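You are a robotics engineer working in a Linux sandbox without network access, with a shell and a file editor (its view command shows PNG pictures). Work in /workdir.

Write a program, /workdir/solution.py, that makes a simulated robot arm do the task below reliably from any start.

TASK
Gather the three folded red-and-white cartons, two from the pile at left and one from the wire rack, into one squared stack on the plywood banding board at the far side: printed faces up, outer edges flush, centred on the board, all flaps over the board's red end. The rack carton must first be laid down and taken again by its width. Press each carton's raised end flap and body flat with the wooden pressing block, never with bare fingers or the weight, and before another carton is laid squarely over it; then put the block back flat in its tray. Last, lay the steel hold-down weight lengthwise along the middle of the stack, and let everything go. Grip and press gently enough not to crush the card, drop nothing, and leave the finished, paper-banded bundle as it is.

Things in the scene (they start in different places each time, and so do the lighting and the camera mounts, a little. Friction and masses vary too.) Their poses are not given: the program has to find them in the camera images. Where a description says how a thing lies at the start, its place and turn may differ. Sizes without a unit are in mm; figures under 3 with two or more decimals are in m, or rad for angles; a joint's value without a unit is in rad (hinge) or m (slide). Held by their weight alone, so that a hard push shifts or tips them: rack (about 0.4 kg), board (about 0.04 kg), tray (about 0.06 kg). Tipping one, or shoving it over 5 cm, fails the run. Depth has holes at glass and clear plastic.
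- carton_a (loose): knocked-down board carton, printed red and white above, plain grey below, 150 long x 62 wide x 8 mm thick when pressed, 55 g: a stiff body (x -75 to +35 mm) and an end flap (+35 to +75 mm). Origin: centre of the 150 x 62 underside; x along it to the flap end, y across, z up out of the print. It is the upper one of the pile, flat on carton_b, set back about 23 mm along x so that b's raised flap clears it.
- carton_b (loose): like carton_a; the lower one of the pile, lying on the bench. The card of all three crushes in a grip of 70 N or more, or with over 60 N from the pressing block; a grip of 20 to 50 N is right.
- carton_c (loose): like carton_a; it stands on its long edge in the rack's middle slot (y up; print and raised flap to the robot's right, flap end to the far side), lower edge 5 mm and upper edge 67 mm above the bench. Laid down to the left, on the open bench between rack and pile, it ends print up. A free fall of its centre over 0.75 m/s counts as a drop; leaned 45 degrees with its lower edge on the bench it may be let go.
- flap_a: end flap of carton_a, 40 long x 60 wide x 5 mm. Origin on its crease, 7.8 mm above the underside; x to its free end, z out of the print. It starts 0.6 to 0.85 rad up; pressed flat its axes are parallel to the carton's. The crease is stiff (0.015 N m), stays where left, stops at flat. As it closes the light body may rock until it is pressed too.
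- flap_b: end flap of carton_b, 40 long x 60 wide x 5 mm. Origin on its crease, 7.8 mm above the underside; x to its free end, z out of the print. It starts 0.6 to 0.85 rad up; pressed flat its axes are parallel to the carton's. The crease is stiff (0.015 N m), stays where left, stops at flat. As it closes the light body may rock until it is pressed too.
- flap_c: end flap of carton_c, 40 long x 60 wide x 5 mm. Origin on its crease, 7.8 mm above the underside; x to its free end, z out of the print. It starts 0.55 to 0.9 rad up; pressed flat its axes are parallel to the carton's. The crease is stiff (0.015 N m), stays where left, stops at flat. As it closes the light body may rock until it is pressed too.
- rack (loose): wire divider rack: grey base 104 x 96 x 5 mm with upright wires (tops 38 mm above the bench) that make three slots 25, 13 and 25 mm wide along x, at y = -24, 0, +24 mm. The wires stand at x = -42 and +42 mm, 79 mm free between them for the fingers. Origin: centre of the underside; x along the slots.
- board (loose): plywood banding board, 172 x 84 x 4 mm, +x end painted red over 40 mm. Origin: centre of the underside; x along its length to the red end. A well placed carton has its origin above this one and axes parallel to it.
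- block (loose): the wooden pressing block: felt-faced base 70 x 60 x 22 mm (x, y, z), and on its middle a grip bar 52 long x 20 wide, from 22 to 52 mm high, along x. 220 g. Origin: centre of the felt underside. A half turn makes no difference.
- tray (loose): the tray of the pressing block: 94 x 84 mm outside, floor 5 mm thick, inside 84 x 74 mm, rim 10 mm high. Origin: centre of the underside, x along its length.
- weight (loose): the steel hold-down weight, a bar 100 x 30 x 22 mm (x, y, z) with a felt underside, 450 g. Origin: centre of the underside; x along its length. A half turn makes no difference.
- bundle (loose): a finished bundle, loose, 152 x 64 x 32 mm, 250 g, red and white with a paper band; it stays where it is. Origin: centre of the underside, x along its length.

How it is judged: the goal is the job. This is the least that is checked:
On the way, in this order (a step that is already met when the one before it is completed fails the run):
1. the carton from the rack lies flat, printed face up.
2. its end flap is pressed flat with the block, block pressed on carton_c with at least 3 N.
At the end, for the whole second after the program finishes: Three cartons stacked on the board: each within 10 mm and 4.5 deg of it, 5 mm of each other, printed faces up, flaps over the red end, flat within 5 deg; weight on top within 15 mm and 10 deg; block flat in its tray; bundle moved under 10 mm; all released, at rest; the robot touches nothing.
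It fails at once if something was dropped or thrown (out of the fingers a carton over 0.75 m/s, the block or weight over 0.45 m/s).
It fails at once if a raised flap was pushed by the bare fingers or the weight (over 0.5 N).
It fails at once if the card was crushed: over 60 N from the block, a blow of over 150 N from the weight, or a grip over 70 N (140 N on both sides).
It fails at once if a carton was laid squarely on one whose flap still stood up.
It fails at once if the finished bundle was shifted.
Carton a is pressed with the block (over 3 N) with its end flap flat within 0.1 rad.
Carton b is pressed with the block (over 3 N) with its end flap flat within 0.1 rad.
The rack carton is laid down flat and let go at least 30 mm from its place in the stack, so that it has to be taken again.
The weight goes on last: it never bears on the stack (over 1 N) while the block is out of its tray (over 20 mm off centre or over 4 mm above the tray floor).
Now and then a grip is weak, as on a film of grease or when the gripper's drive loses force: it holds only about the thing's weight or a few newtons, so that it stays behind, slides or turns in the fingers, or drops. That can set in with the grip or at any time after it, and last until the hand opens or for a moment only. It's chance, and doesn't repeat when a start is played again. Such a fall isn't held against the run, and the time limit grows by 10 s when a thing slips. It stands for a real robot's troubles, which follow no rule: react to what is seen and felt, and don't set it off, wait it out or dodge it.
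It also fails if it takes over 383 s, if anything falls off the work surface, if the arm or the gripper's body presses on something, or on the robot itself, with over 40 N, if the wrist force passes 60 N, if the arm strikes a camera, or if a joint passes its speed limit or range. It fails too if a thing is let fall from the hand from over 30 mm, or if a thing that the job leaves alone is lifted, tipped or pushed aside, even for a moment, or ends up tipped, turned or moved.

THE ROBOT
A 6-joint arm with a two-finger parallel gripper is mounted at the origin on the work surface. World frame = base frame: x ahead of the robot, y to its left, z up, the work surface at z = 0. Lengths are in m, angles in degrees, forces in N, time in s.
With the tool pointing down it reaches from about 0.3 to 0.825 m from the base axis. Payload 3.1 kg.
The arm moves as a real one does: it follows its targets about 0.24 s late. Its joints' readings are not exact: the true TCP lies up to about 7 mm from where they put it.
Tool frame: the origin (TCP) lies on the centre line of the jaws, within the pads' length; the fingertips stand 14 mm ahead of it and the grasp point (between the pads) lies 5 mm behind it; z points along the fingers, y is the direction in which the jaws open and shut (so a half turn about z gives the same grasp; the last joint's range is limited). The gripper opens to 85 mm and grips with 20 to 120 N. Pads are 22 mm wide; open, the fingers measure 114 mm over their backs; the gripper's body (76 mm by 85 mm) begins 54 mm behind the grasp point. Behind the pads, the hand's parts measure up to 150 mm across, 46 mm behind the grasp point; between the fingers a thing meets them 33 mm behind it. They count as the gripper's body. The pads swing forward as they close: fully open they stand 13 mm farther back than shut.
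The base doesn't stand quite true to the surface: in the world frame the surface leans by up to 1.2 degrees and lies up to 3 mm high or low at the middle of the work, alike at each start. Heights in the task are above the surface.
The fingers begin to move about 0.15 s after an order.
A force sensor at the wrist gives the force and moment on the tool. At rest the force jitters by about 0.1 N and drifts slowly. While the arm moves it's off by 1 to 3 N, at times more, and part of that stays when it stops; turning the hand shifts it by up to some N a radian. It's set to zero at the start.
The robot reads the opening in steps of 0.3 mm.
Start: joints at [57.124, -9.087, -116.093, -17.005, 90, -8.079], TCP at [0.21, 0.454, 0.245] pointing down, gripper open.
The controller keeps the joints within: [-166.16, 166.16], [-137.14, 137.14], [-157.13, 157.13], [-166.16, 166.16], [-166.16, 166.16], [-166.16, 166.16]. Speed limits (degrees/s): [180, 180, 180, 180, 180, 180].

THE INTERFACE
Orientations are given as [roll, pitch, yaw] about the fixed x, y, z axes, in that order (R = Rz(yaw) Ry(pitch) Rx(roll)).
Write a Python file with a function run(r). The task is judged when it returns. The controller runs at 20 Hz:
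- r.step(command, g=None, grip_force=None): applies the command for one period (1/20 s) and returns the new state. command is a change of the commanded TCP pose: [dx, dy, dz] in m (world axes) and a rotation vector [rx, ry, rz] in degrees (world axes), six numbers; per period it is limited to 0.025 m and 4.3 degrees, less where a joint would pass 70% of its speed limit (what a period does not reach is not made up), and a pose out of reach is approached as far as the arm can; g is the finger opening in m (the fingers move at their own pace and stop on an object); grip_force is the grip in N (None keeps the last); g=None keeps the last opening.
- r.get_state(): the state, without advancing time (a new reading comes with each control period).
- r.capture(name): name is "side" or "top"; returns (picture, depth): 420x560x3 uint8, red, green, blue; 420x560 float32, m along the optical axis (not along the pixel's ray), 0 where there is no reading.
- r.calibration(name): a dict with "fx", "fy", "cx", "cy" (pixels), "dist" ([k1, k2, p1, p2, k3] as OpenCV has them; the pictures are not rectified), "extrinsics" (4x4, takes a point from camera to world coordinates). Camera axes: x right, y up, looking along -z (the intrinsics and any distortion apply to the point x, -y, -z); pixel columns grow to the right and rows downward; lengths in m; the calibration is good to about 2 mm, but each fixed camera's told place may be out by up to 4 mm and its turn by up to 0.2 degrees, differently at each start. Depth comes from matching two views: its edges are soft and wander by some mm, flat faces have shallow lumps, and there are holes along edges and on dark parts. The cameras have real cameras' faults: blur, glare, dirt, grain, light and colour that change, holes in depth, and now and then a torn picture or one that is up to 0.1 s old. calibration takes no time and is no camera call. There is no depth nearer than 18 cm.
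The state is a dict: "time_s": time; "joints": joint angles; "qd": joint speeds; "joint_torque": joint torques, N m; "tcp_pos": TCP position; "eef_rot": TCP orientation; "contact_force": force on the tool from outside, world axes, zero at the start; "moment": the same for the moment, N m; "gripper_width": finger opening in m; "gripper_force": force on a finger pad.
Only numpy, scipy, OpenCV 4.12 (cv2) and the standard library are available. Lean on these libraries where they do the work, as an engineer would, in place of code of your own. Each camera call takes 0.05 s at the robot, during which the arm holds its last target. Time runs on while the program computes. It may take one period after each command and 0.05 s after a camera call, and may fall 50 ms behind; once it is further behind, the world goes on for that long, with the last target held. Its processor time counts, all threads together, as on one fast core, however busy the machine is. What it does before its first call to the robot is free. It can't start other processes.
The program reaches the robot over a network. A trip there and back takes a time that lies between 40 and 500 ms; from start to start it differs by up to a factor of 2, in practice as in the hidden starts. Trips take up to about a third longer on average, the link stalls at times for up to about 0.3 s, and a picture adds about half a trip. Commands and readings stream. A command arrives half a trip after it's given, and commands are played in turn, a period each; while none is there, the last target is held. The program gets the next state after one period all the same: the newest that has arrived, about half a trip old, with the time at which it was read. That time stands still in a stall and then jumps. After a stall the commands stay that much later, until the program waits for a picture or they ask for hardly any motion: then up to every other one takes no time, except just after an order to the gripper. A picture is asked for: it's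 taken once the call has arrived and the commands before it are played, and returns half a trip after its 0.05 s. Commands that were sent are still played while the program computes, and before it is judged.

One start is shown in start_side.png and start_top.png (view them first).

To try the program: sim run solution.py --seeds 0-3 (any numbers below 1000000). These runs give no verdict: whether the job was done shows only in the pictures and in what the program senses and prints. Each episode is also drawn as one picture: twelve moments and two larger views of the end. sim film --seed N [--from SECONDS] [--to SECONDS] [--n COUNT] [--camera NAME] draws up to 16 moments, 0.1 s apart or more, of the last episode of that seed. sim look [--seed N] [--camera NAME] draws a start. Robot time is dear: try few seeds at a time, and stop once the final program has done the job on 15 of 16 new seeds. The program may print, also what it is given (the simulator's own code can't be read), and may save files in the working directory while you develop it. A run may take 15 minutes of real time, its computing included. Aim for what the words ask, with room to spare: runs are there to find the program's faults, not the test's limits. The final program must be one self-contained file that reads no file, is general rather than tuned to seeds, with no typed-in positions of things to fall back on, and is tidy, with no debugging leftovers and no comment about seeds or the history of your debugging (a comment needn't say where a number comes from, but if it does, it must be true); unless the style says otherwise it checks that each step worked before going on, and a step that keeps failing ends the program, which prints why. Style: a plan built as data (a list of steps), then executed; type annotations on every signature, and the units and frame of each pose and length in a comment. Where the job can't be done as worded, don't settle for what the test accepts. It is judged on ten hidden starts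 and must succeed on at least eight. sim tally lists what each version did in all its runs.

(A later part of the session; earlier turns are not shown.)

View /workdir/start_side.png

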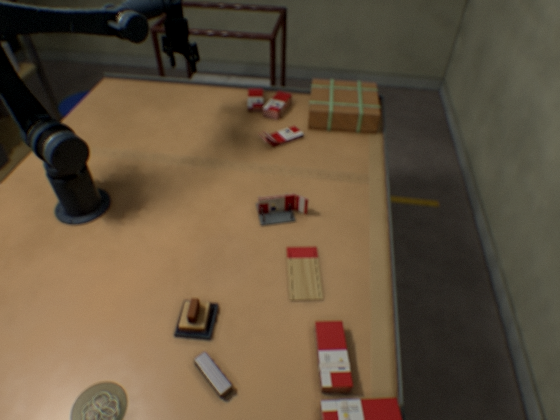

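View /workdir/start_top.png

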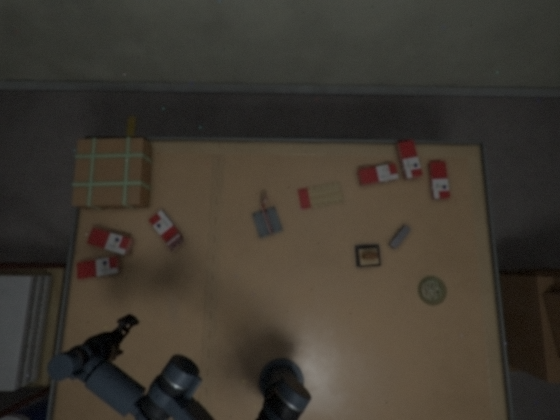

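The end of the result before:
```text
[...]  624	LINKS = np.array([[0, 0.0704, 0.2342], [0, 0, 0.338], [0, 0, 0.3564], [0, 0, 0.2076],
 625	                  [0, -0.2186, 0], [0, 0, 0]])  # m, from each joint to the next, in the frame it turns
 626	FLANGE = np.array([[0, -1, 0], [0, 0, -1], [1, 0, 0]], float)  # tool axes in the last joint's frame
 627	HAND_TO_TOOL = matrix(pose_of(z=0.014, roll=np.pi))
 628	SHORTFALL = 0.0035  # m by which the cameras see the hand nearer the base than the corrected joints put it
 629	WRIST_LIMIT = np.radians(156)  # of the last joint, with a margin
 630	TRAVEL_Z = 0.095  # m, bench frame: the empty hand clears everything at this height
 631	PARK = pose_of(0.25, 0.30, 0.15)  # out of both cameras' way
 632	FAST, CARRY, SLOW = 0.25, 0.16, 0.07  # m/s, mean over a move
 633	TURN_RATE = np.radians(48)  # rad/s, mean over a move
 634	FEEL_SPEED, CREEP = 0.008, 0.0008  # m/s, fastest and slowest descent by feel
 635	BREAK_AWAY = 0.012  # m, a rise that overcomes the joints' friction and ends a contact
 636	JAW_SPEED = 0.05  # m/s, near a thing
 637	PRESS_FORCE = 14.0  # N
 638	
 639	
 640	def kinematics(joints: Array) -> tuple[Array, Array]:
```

```bash
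cd /workdir; sed -n '312,392p;640,870p' solution.py
```

```bash
cd /workdir; sed -n '870,1300p' solution.py
```

```text
    def maps(self) -> tuple[Array, Array]:
        """Height (m, bench frame) and redness (0 to 1) on the map's cells; the arm is left out."""
        points = self.cloud()
        keep = np.all(np.abs(points - [MAP_X.mean(), 0, 0.05]) < [np.ptp(MAP_X) / 2, MAP_Y[-1], 0.07], axis=2)
        points, colour = points[keep], self.colour[keep] + 5
        redness = np.log(colour[:, 0] / colour[:, 1])
        redness = np.clip((redness - np.median(redness) - 0.08) / 0.2, 0, 1)
        layers = np.full((2,) + MAP_XY.shape[:2], np.nan)
        order = np.argsort(points[:, 2])
        layers[(slice(None),) + cells(points[order])] = points[order, 2], redness[order]
        nearest = ndimage.distance_transform_edt(np.isnan(layers[0]), return_distances=False, return_indices=True)
        height, redness = (ndimage.gaussian_filter(layer[tuple(nearest)], 0.6) for layer in layers)
        return height, redness


@dataclass(frozen=True)
class Drawing:
    """One thing as a camera should see it, over n pixels."""
    opacity: Array  # (n,)
    height: Array  # (n,), m, bench frame, times opacity
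    regions: Array  # (k, n), the cover of each region of one colour


class Window:
    """The pixels around one thing in one camera, to be compared with drawings of it."""

    def __init__(self, camera: Camera, thing: Thing, others: Sequence[Thing]) -> None:
        self.camera = camera
        outline = camera.project(np.concatenate([face.corners for face in faces_of(thing)]))
        mask = np.zeros(camera.depth.shape, np.uint8)
        cv2.fillConvexPoly(mask, cv2.convexHull(outline.round().astype(np.int32)), 1)
        rows, columns = np.nonzero(cv2.dilate(mask, np.ones((9, 9), np.uint8)))
        self.pixels = np.array([columns, rows, np.ones(len(rows))], np.float32)
        self.usable = len(rows) > 200
        if not self.usable:
            return
        self.height = apply(camera.frame, camera.rays[rows, columns] * camera.depth[rows, columns, None])[:, 2]
        self.has_depth = np.isfinite(self.height)
        near = sorted((other for other in others if np.linalg.norm(other.pose[:2] - thing.pose[:2]) < 0.18),
                      key=lambda other: other.top)
        self.under = [self.draw(other) for other in near if other.top <= thing.top + 0.002]
        self.over = [self.draw(other) for other in near if other.top > thing.top + 0.002]
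        offsets = self.pixels[:2] - self.pixels[:2].mean(1, keepdims=True)
        self.shading = np.vstack([self.pixels[2:], offsets / np.abs(offsets).max()])
        # Shadows change the colour along the bench's own, so that direction counts for little.
        bench = np.median(camera.colour[max(rows.min() - 20, 0):rows.max() + 20,
                                        max(columns.min() - 20, 0):columns.max() + 20].reshape(-1, 3), axis=0)
        along = bench / np.linalg.norm(bench)
        self.colour = camera.colour[rows, columns] / bench.mean() @ (np.eye(3) - 0.8 * np.outer(along, along))

    def draw(self, thing: Thing) -> Drawing:
        faces, eye = faces_of(thing), self.camera.frame[:3, 3]
        shown = [i for i, face in enumerate(faces) if normal_of(face) @ (eye - face.corners[0]) > 0.02]
        corners = np.array([faces[i].corners for i in shown])
        quads = self.camera.project(corners)
        along = np.roll(quads, -1, axis=1) - quads
        inward = along[..., ::-1] * [1, -1] / np.linalg.norm(along, axis=2, keepdims=True)
        lines = np.dstack([inward, -(inward * quads).sum(2)]).astype(np.float32)
        inside = lines @ self.pixels  # (face, edge, pixel), pixels from the edge
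        soft = np.tanh(inside * np.float32(0.85 / BLUR[self.camera.name]))
        cover = np.maximum(soft[:, 0] + soft[:, 2], 0) * np.maximum(soft[:, 1] + soft[:, 3], 0) / 4
        inside = np.maximum(inside, 1e-3)
        z = corners[..., 2:].astype(np.float32)
        heights = (z[:, 0] + (z[:, 1] - z[:, 0]) * inside[:, 3] / (inside[:, 1] + inside[:, 3])
                   + (z[:, 3] - z[:, 0]) * inside[:, 0] / (inside[:, 0] + inside[:, 2]))
        solid = np.array([not faces[i].ink for i in shown])
        layers = np.array([faces[i].layer for i in shown])
        cover[layers == 0] *= 1 - np.minimum(cover[solid & (layers == 1)].sum(0), 1)
        cover /= np.maximum(cover[solid].sum(0), 1)
        labels = list(dict.fromkeys(face.ink or i for i, face in enumerate(faces)))
        regions = np.zeros((len(labels), cover.shape[1]), np.float32)
        for i, share in zip(shown, cover):
            regions[labels.index(faces[i].ink or i)] += share
        return Drawing(cover[solid].sum(0), (cover * heights)[solid].sum(0), regions)

    def compare(self, thing: Thing) -> tuple[Array, Array, Array]:
        """Per pixel: error of colour (n, 3), error of height (m) and the share that shows the thing.

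        The colour of each region is whatever fits best, so the light does not matter."""
        own = self.draw(thing)
        regions, height, clear, shown = [], 0.0, 1.0, own.opacity
def kinematics(joints: Array) -> tuple[Array, Array]:
    """The tool's transform (world frame) and the Jacobian at the given joint angles."""
    turn, point, axes, pivots = np.eye(3), np.zeros(3), [], []
    for axis, link, angle in zip(JOINT_AXES, LINKS, joints):
        axes.append(turn @ axis)
        pivots.append(point)
        turn = turn @ cv2.Rodrigues(axis * angle)[0]
        point = point + turn @ link
    tool = np.eye(4)
    tool[:3, :3], tool[:3, 3] = turn @ FLANGE, point
    return tool, np.hstack([np.cross(axes, point - np.array(pivots)), axes]).T


def twist(start: Array, end: Array) -> Array:
    """Shift (m) and rotation vector (rad), in world axes, from one transform to another."""
    return np.r_[end[:3, 3] - start[:3, 3], Rotation.from_matrix(end[:3, :3] @ start[:3, :3].T).as_rotvec()]


def outwards(pose: Array, distance: float) -> Array:
    """The pose moved away from the base axis by distance (m)."""
    return np.r_[pose[:2] * (1 + distance / np.linalg.norm(pose[:2])), pose[2:]]


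def base_angle(pose: Array) -> float:
    return float(np.arctan2(pose[Y], pose[X]) - np.arcsin(LINKS[0, 1] / np.linalg.norm(pose[:2])))


def wrist_angle(pose: Array) -> float:
    """About where the last joint stands with the hand at the pose."""
    return wrap(base_angle(pose) - pose[YAW])


def with_wrist(pose: Array, angle: float) -> Array:
    return np.r_[pose[:YAW], base_angle(pose) - angle]


def half_turned(pose: Array) -> Array:
    """The same grasp with the fingers swapped."""
    return pose * [1, 1, 1, -1, -1, 1] + pose_of(yaw=np.pi)


def tip_setback(opening: float) -> float:
    """How far (m) the fingertips stand behind their shut position at an opening (m)."""
    link, inset = 0.055, 0.0067  # m
    return float(np.sqrt(link ** 2 - inset ** 2) - np.sqrt(link ** 2 - (opening / 2 - inset) ** 2))


class Arm:
    """Moves the hand through poses in the bench frame."""

    def __init__(self, robot: Any) -> None:
        self.robot = robot
        self.state = robot.get_state()
        # The start's joint angles are known, so the first reading gives the encoders' errors.
        self.encoder_error = np.radians(self.state["joints"]) - START_JOINTS
        self.joints = START_JOINTS.copy()
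        self.sent = kinematics(START_JOINTS)[0]  # the controller's target, world frame
        self.bench = np.eye(4)  # from the bench frame to the world frame
        self.pose = self.pose_at(START_JOINTS)
        self.opening, self.grip = 0.085, 30.0  # m, N
        self.held: tuple[str, float] | None = None  # name, and width (m) between the pads

    def pose_at(self, joints: Array) -> Array:
        hand = np.linalg.inv(self.bench) @ kinematics(joints)[0] @ np.linalg.inv(HAND_TO_TOOL)
        return outwards(np.r_[hand[:3, 3], Rotation.from_matrix(hand[:3, :3]).as_euler("xyz")], -SHORTFALL)

    def set_bench(self, frame: Array) -> None:
        self.bench = frame
        self.pose = self.pose_at(self.joints)

    @property
    def measured(self) -> Array:
        return self.pose_at(np.radians(self.state["joints"]) - self.encoder_error)

    @property
    def lift_force(self) -> float:
        return float(self.state["contact_force"][2])

    @property
    def stiffness(self) -> float:
        """N per m by which the target lies below a hard contact."""
        return 3900 / float(self.pose[:2] @ self.pose[:2])

    def tick(self, pose: Array) -> None:
        """One control period towards the pose."""
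        goal = self.bench @ matrix(outwards(pose, SHORTFALL)) @ HAND_TO_TOOL
        for _ in range(2):
            tool, jacobian = kinematics(self.joints)
            self.joints = self.joints + np.linalg.solve(jacobian, twist(tool, goal))
        target = kinematics(self.joints + self.encoder_error)[0]
        change = twist(self.sent, target)
        self.state = self.robot.step(np.r_[change[:3], np.degrees(change[3:])].tolist(), self.opening, self.grip)
        self.pose, self.sent = pose, target
        if self.held and self.state["gripper_width"] < 0.85 * self.held[1] - 0.002:
            raise Mishap(f"{self.held[0]} slipped out of the fingers")

    def wait(self, seconds: float) -> None:
        for _ in range(round(seconds / PERIOD)):
            self.tick(self.pose)

    def wait_for(self, condition: Callable[[], bool], seconds: float) -> None:
        for _ in range(round(seconds / PERIOD)):
            self.tick(self.pose)
            if condition():
                return

    def settle(self) -> None:
        self.wait_for(lambda: np.linalg.norm(self.measured[:3] - self.pose[:3]) < 0.0008, 2.0)

    def follow(self, path: Callable[[float], Array], seconds: float) -> None:
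        """Run along path(0 to 1), starting and stopping softly."""
        count = int(np.ceil(seconds / PERIOD))
        for i in range(1, count + 1):
            self.tick(path((1 - np.cos(np.pi * i / count)) / 2))

    def move(self, goal: Array, speed: float) -> None:
        """Swing round the base to the goal, the last joint staying within its range."""
        start, goal = (with_wrist(pose, wrist_angle(pose)) for pose in (self.pose, goal))
        line = arc(start[:2], goal[:2], np.linspace(0, 1, 9))
        pace = 8 * np.linalg.norm(np.diff(line, axis=0), axis=1).max()
        length = np.hypot(pace, goal[Z] - start[Z])
        turn = max(np.linalg.norm(goal[3:] - start[3:]), 0.7 * abs(wrist_angle(goal) - wrist_angle(start)))
        self.follow(lambda s: np.r_[arc(start[:2], goal[:2], np.array([s]))[0], (start + s * (goal - start))[2:]],
                    max(length / speed, turn / TURN_RATE, 2.2 * np.sqrt(length), 0.2))

    def rise(self, z: float, speed: float) -> None:
        if z > self.pose[Z]:
            self.move(at_height(self.pose, z), speed)

    def travel(self, goal: Array, opening: float) -> None:
        """Take the empty hand over everything and down to the goal."""
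        self.rise(TRAVEL_Z, FAST)
        self.opening = opening
        self.move(at_height(goal, max(TRAVEL_Z, goal[Z] + 0.04)), FAST)
        self.move(goal, CARRY / 2)

    def park(self) -> None:
        self.rise(TRAVEL_Z, FAST)
        self.move(with_wrist(PARK, np.clip(wrist_angle(self.pose), -0.8, 0.8)), FAST)

    def feel(self, expected: float, lowest: float, hold: float, notice: float = 3.0) -> float | None:
        """Lower the hand until it bears on something with notice (N), then keep about hold (N) on it.

        expected and lowest are heights of the hand (m, bench frame). Returns the height of the contact,
        or None if there was none. Readings come late, so the target is kept only a little below the
        latest one: that bounds the force, however slow the link is."""
        self.settle()
        self.wait(0.1)
        unloaded = self.lift_force
        fast, gentle = (0.0003 + newtons / self.stiffness for newtons in (28, 12))  # m
        for _ in range(round(40 / PERIOD)):
            z = self.measured[Z]
            if self.lift_force - unloaded > notice:
                self.tick(at_height(self.pose, z - 0.0002 - hold / self.stiffness))
                return z
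            if z < lowest:
                break
            floor = max(z - fast, min(min(z, expected) - gentle, self.pose[Z] - CREEP * PERIOD))
            self.tick(at_height(self.pose, float(np.clip(floor, self.pose[Z] - FEEL_SPEED * PERIOD, self.pose[Z]))))
        return None

    def press(self, expected: float) -> float:
        """Press down briefly; expected and the result are heights of the hand (m, bench frame) at contact."""
        contact = self.feel(expected, expected - 0.008, PRESS_FORCE, 0.6 * PRESS_FORCE)
        if contact is None:
            raise Mishap("the block met no resistance")
        self.wait(0.6)
        return contact

    def ramp_jaws(self, start: float, end: float) -> None:
        for self.opening in np.linspace(start, end, 2 + int(abs(end - start) / JAW_SPEED / PERIOD))[1:]:
            self.tick(self.pose)

    def close_on(self, name: str, width: float, force: float) -> None:
        """Grip a thing of the given width (m) with force (N)."""
        self.grip = force
        self.ramp_jaws(self.opening, max(width - 0.006, 0.0))
        self.opening = 0.0
        self.wait_for(lambda: self.state["gripper_force"] > 0.6 * force, 1.5)
        self.wait(0.15)
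        opening, grip = self.state["gripper_width"], self.state["gripper_force"]
        if abs(opening - width) > 0.005 or grip < 0.5 * force:
            raise Mishap(f"bad grip on {name}: {1000 * opening:.0f} mm, {grip:.0f} N")
        self.held = name, width

    def release(self, opening: float) -> None:
        self.held = None
        self.ramp_jaws(min(self.state["gripper_width"], opening), opening)
        self.wait_for(lambda: self.state["gripper_width"] > opening - 0.004, 2.0)

    def recover(self) -> None:
        """After a mishap: set down whatever is still between the fingers and open them."""
        carrying, self.held = self.held is not None, None
        self.wait(0.8)
        width = self.state["gripper_width"]
        if self.opening == 0 and width > 0.002:
            if carrying:
                self.feel(0.0, 0.002, 2.0)
            self.release(min(width + 0.02, 0.085))


# ---------------------------------------------------------------- the job

@dataclass(frozen=True)
class Grasp:
    """How a thing is taken from above; lengths in m, in its own frame."""
    width: float
    opening: float  # on the way in
    force: float  # N
    tips: float  # height of the fingertips
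    places: tuple[float, ...]  # x of the pads, best first
    hover: float  # lift from which it is lowered by feel: were it to fall, the shut fingers would clear it
    leeway: float  # how much higher it may be taken if the fingers lack room
    radius: float  # room that it and the fingers need while it is carried


CARTON_GRASP = Grasp(CARTON_WIDTH, 0.081, 35, 0.0018, (-0.008, -0.022, 0.006, -0.036), 0.013, 0.004, 0.092)
GRASPS = {"carton_a": CARTON_GRASP, "carton_b": CARTON_GRASP, "carton_c": CARTON_GRASP,
          "block": Grasp(0.020, 0.046, 50, 0.025, (0.0,), 0.028, 0.015, 0.060),
          "weight": Grasp(0.030, 0.056, 70, 0.004, (0.0, 0.012, -0.012), 0.020, 0.010, 0.065)}
STACK = ("carton_a", "carton_b", "carton_c")  # bottom to top
BOARD_THICK = 0.004  # m
HURRY = 280.0  # s, after which no time is spent on the finest corrections
LET_GO = 0.014  # m by which the fingers open to release a thing
# Spread over the arm's reach: about where to touch the bench (xy) and how unsure its height is (m, bench frame).
PROBES = (((0.44, 0.28), 0.007), ((0.70, 0.0), 0.0045), ((0.42, -0.22), 0.004))
BODY_PRESS_X, FLAP_PRESS_X = -0.025, 0.044  # m, the block's centre in the carton's frame
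LEAN = np.radians(50)  # of the rack carton from upright, when it is let go
EDGE_GRASP = (-0.010, 0.013, CARTON_THICK / 2)  # m, the fingertips in the rack carton's frame
```

```text

class Job:
    """The actions of the plan and the checks on them."""

    def __init__(self, robot: Any) -> None:
        self.arm, self.scene = Arm(robot), Scene(robot)
        self.seen_plane = self.scene.survey()  # the bench as z = plane . (x, y, 1), m, world frame
        self.plane = self.seen_plane.copy()  # the same, corrected by touch
        self.bias = np.zeros(2)  # m, bench frame: where the hand has to go minus where the cameras say
        self.bias_variance = 0.002 ** 2 * np.eye(2)  # m^2
        self.bench_felt = False
        self.pressed: set[str] = set()
        self.placings = dict.fromkeys(STACK, 0)
        self.calibrate()

    def calibrate(self) -> None:
        """Tell the arm where the bench frame is. Cameras that misjudge the slope are turned by as much,
        which shifts what they see."""
        shift = (self.plane - self.seen_plane)[:2] * np.mean([camera.frame[2, 3] for camera in self.scene.cameras])
        self.arm.set_bench(plane_frame(self.plane) @ matrix(pose_of(*(shift + self.bias))))

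    def look(self) -> None:
        self.arm.park()
        self.scene.look()

    # -- finding room

    def free_spot(self, near: Array, needs: Array, yaws: Sequence[float], *ignored: str) -> Array:
        """The pose on the bench closest to near (m, bench frame) that has room around it.

        needs holds rows of x, y (m, in that pose's frame) and the greatest height (m) allowed there.
        yaws are counted from the direction away from the base, best first."""
        heights = widened(self.scene.obstacles(*ignored), 0.008)
        spots = lattice(np.arange(0.36, 0.70, 0.01), np.arange(-0.3, 0.5, 0.01))
        spots = spots[np.abs(np.linalg.norm(spots, axis=1) - 0.57) < 0.16]
        options = sorted((np.linalg.norm(spot - near) + 0.03 * rank, *spot, np.arctan2(spot[1], spot[0]) + yaw)
                         for spot in spots for rank, yaw in enumerate(yaws))
        for _, x, y, yaw in options:
            if np.all(heights[cells(lay_out(needs[:, :2], np.array([[x, y]]), yaw))] <= needs[:, 2]):
                return pose_of(x, y, yaw=yaw)
        raise Failure("there is no free room on the bench")

    def route(self, goal: Array, radius: float, name: str) -> tuple[list[Array], float]:
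        """Stops (xy, m, bench frame) on the way to the goal that keep a carried thing over bare bench
        where they can, and the height (m) of the tallest thing that it passes over."""
        heights = widened(self.scene.obstacles(name), radius)
        start, end, share = self.arm.pose[:2], goal[:2], np.linspace(0, 1, 25)
        vias = lattice(np.arange(0.24, 0.76, 0.03), np.arange(-0.54, 0.56, 0.03))
        vias = np.vstack([start, vias[np.abs(np.linalg.norm(vias, axis=1) - 0.55) < 0.21]])
        lines = np.concatenate([arc(start, vias, share), arc(vias, end, share)], axis=1)
        below = heights[cells(lines)]
        cost = (np.linalg.norm(np.diff(lines, axis=1), axis=2) * (1 + 80 * below[:, 1:])).sum(1)
        cost[0] -= 0.12
        best = int(cost.argmin())
        return [vias[best]] * (best > 0), float(below[best].max())

    # -- taking and putting

    def easiest(self, *poses: Array) -> Callable[[Array], Array]:
        """Whether to take all the hand poses as they are or half-turned, whichever suits the wrist."""
        def effort(turn: Callable[[Array], Array]) -> float:
            angles = np.array([wrist_angle(pose) for pose in (self.arm.pose, *map(turn, poses))])
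            return float(np.abs(np.diff(angles)).sum() + 100 * max(np.abs(angles).max() - WRIST_LIMIT, 0)
                         + 100 * (np.abs(angles[1:]).max() > WRIST_LIMIT))
        return min((np.copy, half_turned), key=effort)

    def grasp_point(self, thing: Thing) -> Array:
        """Where (m, the thing's own frame) the hand can take it without the fingers meeting anything else."""
        grasp, heights = GRASPS[thing.name], self.scene.obstacles(thing.name)
        across = np.linspace(grasp.width / 2 + 0.002, grasp.opening / 2 + 0.012, 6)
        options = []
        for rank, x in enumerate(grasp.places):
            tips = lattice(x + np.linspace(-0.012, 0.012, 5), np.r_[across, -across])
            tips = apply(matrix(thing.pose), np.c_[tips, np.full(len(tips), grasp.tips)])
            extra = max((heights[cells(tips)] + 0.0015 - tips[:, 2]).max(), 0.0)
            options.append((extra + 0.0003 * rank, x, extra))
        _, x, extra = min(options)
        if extra > grasp.leeway:
            raise Failure(f"the fingers have no room to take {thing.name}")
        return np.array([x, 0, grasp.tips + extra - tip_setback(grasp.width)])

    def take(self, name: str, hand: Array) -> None:
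        grasp = GRASPS[name]
        self.arm.travel(hand, grasp.opening)
        self.arm.settle()
        self.scene.disturb(name)
        self.arm.close_on(name, grasp.width, grasp.force)

    def carry(self, name: str, hand: Array, above: float) -> None:
        """Bring the held thing to the hand pose, low over whatever is on the way.

        above is the height (m) of the hand over the thing's underside."""
        stops, tallest = self.route(hand, GRASPS[name].radius, name)
        z = max(tallest + 0.014 + above, self.arm.pose[Z] + BREAK_AWAY, hand[Z])
        self.arm.rise(z, SLOW)
        start = self.arm.pose
        for stop in stops:
            first, second = np.linalg.norm(stop - start[:2]), np.linalg.norm(stop - hand[:2])
            wrist = np.average([wrist_angle(start), wrist_angle(hand)], weights=[second, first])
            self.arm.move(with_wrist(pose_of(*stop, z), wrist), CARRY)
        self.arm.move(at_height(hand, z), CARRY)
        self.arm.move(hand, SLOW)

    def put(self, thing: Thing, hand: Array, above: float) -> None:
        """Set the held thing down so that it lies as given; hand and above as for carry."""
        grasp = GRASPS[thing.name]
        self.carry(thing.name, hand + pose_of(z=grasp.hover), above)
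        if self.arm.feel(hand[Z], hand[Z] - 0.004, 2.0) is None:
            print(f"felt nothing under {thing.name}")
        self.arm.release(grasp.width + LET_GO)
        self.scene.expect(thing)

    def transfer(self, name: str, goal: Array) -> None:
        thing = self.scene.locate(name)
        point = self.grasp_point(thing)
        start, end = shifted(thing.pose, *point), shifted(goal, *point)
        turn = self.easiest(start, end)
        self.take(name, turn(start))
        self.put(replace(thing, pose=goal), turn(end), point[2])

    def turned_alike(self, name: str, goal: Array) -> Array:
        """The goal of a thing to which a half turn makes no difference, turned as the thing lies."""
        yaw = self.scene.locate(name).pose[YAW]
        return np.r_[goal[:YAW], yaw + wrap(goal[YAW] - yaw, np.pi)]

    # -- actions

    def feel_bench(self) -> None:
        """Touch the bench at three free spots, since the cameras' heights are some mm out."""
        room = lattice(np.linspace(-0.04, 0.04, 11), np.linspace(-0.07, 0.07, 17))
        room = np.c_[room, np.where(np.abs(room[:, 1]) < 0.04, 0.001, 0.04)]  # m, around the shut fingers
        rows, heights = [], []
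        for near, doubt in PROBES:
            spot = self.free_spot(np.array(near), room, [0.0])
            self.arm.travel(at_height(spot, doubt), 0.0)
            z = self.arm.feel(doubt, -doubt - 0.003, -2.0)
            if z is None:
                raise Mishap("felt no bench where the cameras show it")
            point = apply(self.arm.bench, np.r_[spot[:2], z])  # m, world frame
            rows.append([*point[:2], 1])
            heights.append(point[2])
            self.arm.rise(0.02, SLOW)
            trust = 0.06 * np.eye(2, 3)  # m, the weight of the cameras' slopes against the touches
            self.plane = np.linalg.lstsq(np.vstack([rows, trust]), np.r_[heights, trust @ self.seen_plane], rcond=None)[0]
            self.calibrate()
        self.bench_felt = True

    def lay_down(self) -> None:
        """Lay the rack carton on the open bench, to the left, print up."""
        carton = self.scene.locate("carton_c")
        room = lattice(np.arange(-0.096, 0.097, 0.008), np.arange(-0.072, 0.25, 0.008))
        room = np.c_[room, np.interp(room[:, 1], [0.09, 0.10, 0.17, 0.24], [0.001, 0.005, 0.005, 0.07])]
        room = room[(room[:, 1] < 0.07) | (np.abs(room[:, 0]) < 0.07)]
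        between = np.mean([self.scene.things[name].pose[:2] for name in ("rack", "carton_a")], axis=0)
        spot = self.free_spot(between, room, np.radians([-10, -30, 10, -50]), "carton_c")
        if carton.tilt < np.pi / 4:
            self.transfer("carton_c", spot)
            return
        upright = pose_of(roll=-np.pi / 2)
        self.arm.travel(shifted(carton.pose, *EDGE_GRASP) + upright, 0.040)
        self.arm.settle()
        self.scene.disturb("carton_c")
        self.arm.close_on("carton_c", CARTON_THICK, CARTON_GRASP.force)
        edge = shifted(spot, y=-CARTON_WIDTH / 2) + pose_of(roll=np.pi / 2 - LEAN)
        hand = shifted(shifted(edge, y=CARTON_WIDTH / 2), *EDGE_GRASP) + upright
        self.arm.rise(self.arm.pose[Z] + RACK_TOP + 0.012, SLOW)
        # Leaned as soon as it is clear of the wires, it would land print up even if it fell.
        tallest = widened(self.scene.obstacles("carton_c"), 0.18)[cells(arc(self.arm.pose[:2], hand[:2], np.linspace(0, 1, 20)))].max()
        z = max(self.arm.pose[Z], hand[Z] + tallest)
        self.arm.move(at_height(self.arm.pose, z) - pose_of(roll=LEAN), CARRY)
        self.arm.move(at_height(hand, z), CARRY)
        self.arm.move(hand + pose_of(z=0.008), SLOW)
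        self.arm.feel(hand[Z], hand[Z] - 0.003, 0.0)
        self.arm.release(CARTON_THICK + LET_GO)
        self.scene.things["carton_c"] = replace(carton, pose=spot)
        self.arm.move(self.arm.pose + pose_of(*0.04 * heading(spot[YAW] + np.pi / 2)), 0.03)
        self.arm.rise(TRAVEL_Z, CARRY)

    def place_in_stack(self, name: str) -> Array:
        """The pose (bench frame) in which the named carton belongs."""
        level = STACK.index(name)
        under = STACK[level - 1] if level else "board"
        if not level or np.linalg.norm((self.scene.locate(name).pose - self.scene.things[under].pose)[:2]) > 0.03:
            self.scene.locate(under)
        lower = np.array([self.scene.things[other].pose for other in STACK[:level] or ("board",)])
        yaw = lower[0, YAW] + wrap(lower[:, YAW] - lower[0, YAW]).mean()
        return pose_of(*lower[:, :2].mean(0), BOARD_THICK + level * CARTON_THICK, yaw=yaw)

    def stack(self, name: str) -> None:
        """Put a carton in its place, and learn from where it ends up how the cameras and the arm differ."""
        source, goal = self.scene.locate(name).pose, self.place_in_stack(name)
        self.transfer(name, goal)
        self.placings[name] += 1
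        self.look()
        error = self.scene.locate(name).pose[:2] - goal[:2]
        if np.linalg.norm(error) < 0.012:
            # The jaws centre the carton across; along it, the error made in taking it is carried over.
            effect = np.outer(heading(goal[YAW]), heading(source[YAW])) - np.eye(2)
            gain = self.bias_variance @ effect.T @ np.linalg.inv(
                effect @ self.bias_variance @ effect.T + 0.0012 ** 2 * np.eye(2))
            self.bias = self.bias + gain @ error
            self.bias_variance = (np.eye(2) - gain @ effect) @ self.bias_variance + 0.0004 ** 2 * np.eye(2)
            self.calibrate()

    def press_cartons(self) -> None:
        """With the block, press every carton that still needs it; then put the block back."""
        cartons = [self.scene.locate(name) for name in STACK if not self.is_pressed(name)]
        block, home = self.scene.locate("block"), self.place_in_tray()
        point = self.grasp_point(block)
        hand = shifted(block.pose, *point)
        self.take("block", self.easiest(hand)(hand))
        for carton in cartons:
            self.press_carton(carton, point[2])
        hand = shifted(home, *point)
        self.put(replace(block, pose=home), self.easiest(hand)(hand), point[2])

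    def press_carton(self, carton: Thing, above: float) -> None:
        """Press the body, then flap and body together; above is the hand's height (m) over the felt.

        A contact at the wrong height means that the block has slid or turned in the fingers."""
        grasp = GRASPS["block"]
        body, flap = (shifted(carton.pose, x=x, z=CARTON_THICK + above) for x in (BODY_PRESS_X, FLAP_PRESS_X))
        turn = self.easiest(body, flap)

        def on_tip(angle: float) -> Array:
            """The hand's pose on the arc of the flap's tip, along which the block does not drag the carton."""
            return turn(shifted(flap, x=FLAP_LENGTH * (np.cos(angle) - 1), z=FLAP_LENGTH * np.sin(angle)))

        first, last = max(carton.flap + 0.1, 1.0), 0.07  # rad
        for _ in range(2):
            self.carry("block", turn(body) + pose_of(z=grasp.hover), above)
            contact = self.arm.press(body[Z])
            if abs(contact - body[Z]) > 0.0015:
                print("the block has shifted in the fingers: taking it afresh")
                self.arm.release(grasp.width + LET_GO)
                self.arm.rise(self.arm.pose[Z] + BREAK_AWAY, SLOW)
                self.arm.settle()
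                self.arm.move(turn(body), SLOW)
                self.arm.settle()
                self.arm.close_on("block", grasp.width, grasp.force)
                self.arm.rise(body[Z] + BREAK_AWAY, SLOW)
                contact = self.arm.press(body[Z])
            flap[Z] = contact + (FLAP_PRESS_X - BODY_PRESS_X) * matrix(carton.pose)[2, 0]
            self.arm.rise(on_tip(first)[Z] + 0.008, SLOW)
            self.arm.move(on_tip(first) + pose_of(z=0.008), CARRY)
            self.arm.move(on_tip(first), SLOW)
            self.arm.follow(lambda s: on_tip(first + s * (last - first)), 1.6)
            contact = self.arm.press(flap[Z])
            self.scene.expect(replace(carton, flap=0.0))
            if abs(contact - flap[Z]) < 0.0015:
                self.pressed.add(carton.name)
                return

    def place_in_tray(self) -> Array:
        return self.turned_alike("block", shifted(self.scene.locate("tray").pose, z=TRAY_FLOOR))

    def place_on_stack(self) -> Array:
        return self.turned_alike("weight", shifted(self.scene.things[STACK[-1]].pose, z=CARTON_THICK))

    def return_block(self) -> None:
        self.transfer("block", self.place_in_tray())

    def lay_weight(self) -> None:
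        self.transfer("weight", self.place_on_stack())

    # -- checks

    def lies_at(self, name: str, goal: Array, distance: float, degrees: float) -> bool:
        """Whether the thing lies flat within distance (m) and degrees of the goal."""
        thing = self.scene.locate(name)
        return bool(np.linalg.norm(thing.pose[:2] - goal[:2]) < distance and abs(thing.pose[Z] - goal[Z]) < 0.003
                    and abs(wrap(thing.pose[YAW] - goal[YAW])) < np.radians(degrees) and thing.tilt < LEVEL)

    def is_bench_felt(self) -> bool:
        return self.bench_felt

    def is_laid_down(self) -> bool:
        """The rack carton lies flat on the bench, with room around it for the fingers."""
        carton = self.scene.locate("carton_c")
        room = lattice(np.arange(-0.092, 0.093, CELL), np.arange(-0.056, 0.057, CELL))  # m, own frame
        around = self.scene.obstacles("carton_c")[cells(lay_out(room, carton.pose[None, :2], carton.pose[YAW]))]
        return carton.tilt < LEVEL and carton.pose[Z] < 0.002 and not around.any()

    def is_on_board(self) -> bool:
        self.scene.locate(STACK[0])
        return self.lies_at(STACK[0], self.place_in_stack(STACK[0]), 0.008, 4)

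    def is_stacked(self, name: str) -> bool:
        """Squared in its place; a little more is allowed after two corrections or when time is short."""
        self.scene.locate(name)
        lenient = self.placings[name] > 2 or self.arm.state["time_s"] > HURRY
        distance, degrees = (0.0035, 2.5) if lenient else (0.003, 2.0) if name == STACK[0] else (0.002, 1.5)
        return self.lies_at(name, self.place_in_stack(name), distance, degrees)

    def is_pressed(self, name: str) -> bool:
        return self.scene.locate(name).flap < FLAP_FLAT and name in self.pressed

    def are_pressed(self) -> bool:
        self.scene.locate("block")
        return all(map(self.is_pressed, STACK))

    def is_block_home(self) -> bool:
        return self.lies_at("block", self.place_in_tray(), 0.008, 8)

    def is_weighted(self) -> bool:
        return self.lies_at("weight", self.place_on_stack(), 0.006, 4)

    def is_finished(self) -> bool:
        top = STACK[-1]
        return self.lies_at(top, self.place_in_stack(top), 0.005, 3) and self.is_weighted() and self.is_block_home()


# ---------------------------------------------------------------- the plan

@dataclass(frozen=True)
class Step:
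    """act is repeated, with a fresh look after each try, until done holds."""
    title: str
    act: Callable[[Job], None]
    done: Callable[[Job], bool]
    tries: int = 5


def stacking(title: str, name: str) -> Step:
    return Step(title, partial(Job.stack, name=name), partial(Job.is_stacked, name=name))


PLAN = [
    Step("feel the height of the bench", Job.feel_bench, Job.is_bench_felt, tries=2),
    Step("lay the rack carton down", Job.lay_down, Job.is_laid_down),
    Step("put the pile's upper carton on the board", partial(Job.stack, name="carton_a"), Job.is_on_board),
    Step("press the three cartons flat", Job.press_cartons, Job.are_pressed),
    Step("put the block back in its tray", Job.return_block, Job.is_block_home),
    stacking("square the bottom carton on the board", "carton_a"),
    stacking("stack the pile's lower carton", "carton_b"),
    stacking("stack the rack carton", "carton_c"),
    Step("lay the weight on the stack", Job.lay_weight, Job.is_weighted),
    Step("check the finished work", Job.look, Job.is_finished, tries=1),
]


def execute(job: Job, step: Step) -> None:
    reason = "it did not come out right"
    for tries_left in range(step.tries, -1, -1):
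        try:
            if job.scene.stale:
                job.look()
            if step.done(job):
                print(f"{job.arm.state['time_s']:5.0f} s  done: {step.title}")
                return
            if tries_left:
                step.act(job)
        except Mishap as mishap:
            reason = str(mishap)
            print(f"{job.arm.state['time_s']:5.0f} s  mishap: {reason}")
            job.arm.recover()
            job.scene.stale = True
    raise Failure(f"could not {step.title}: {reason}")


def run(r: Any) -> None:
    try:
        job = Job(r)
        for step in PLAN:
            execute(job, step)
    except Failure as failure:
        print(f"stopped: {failure}")
```

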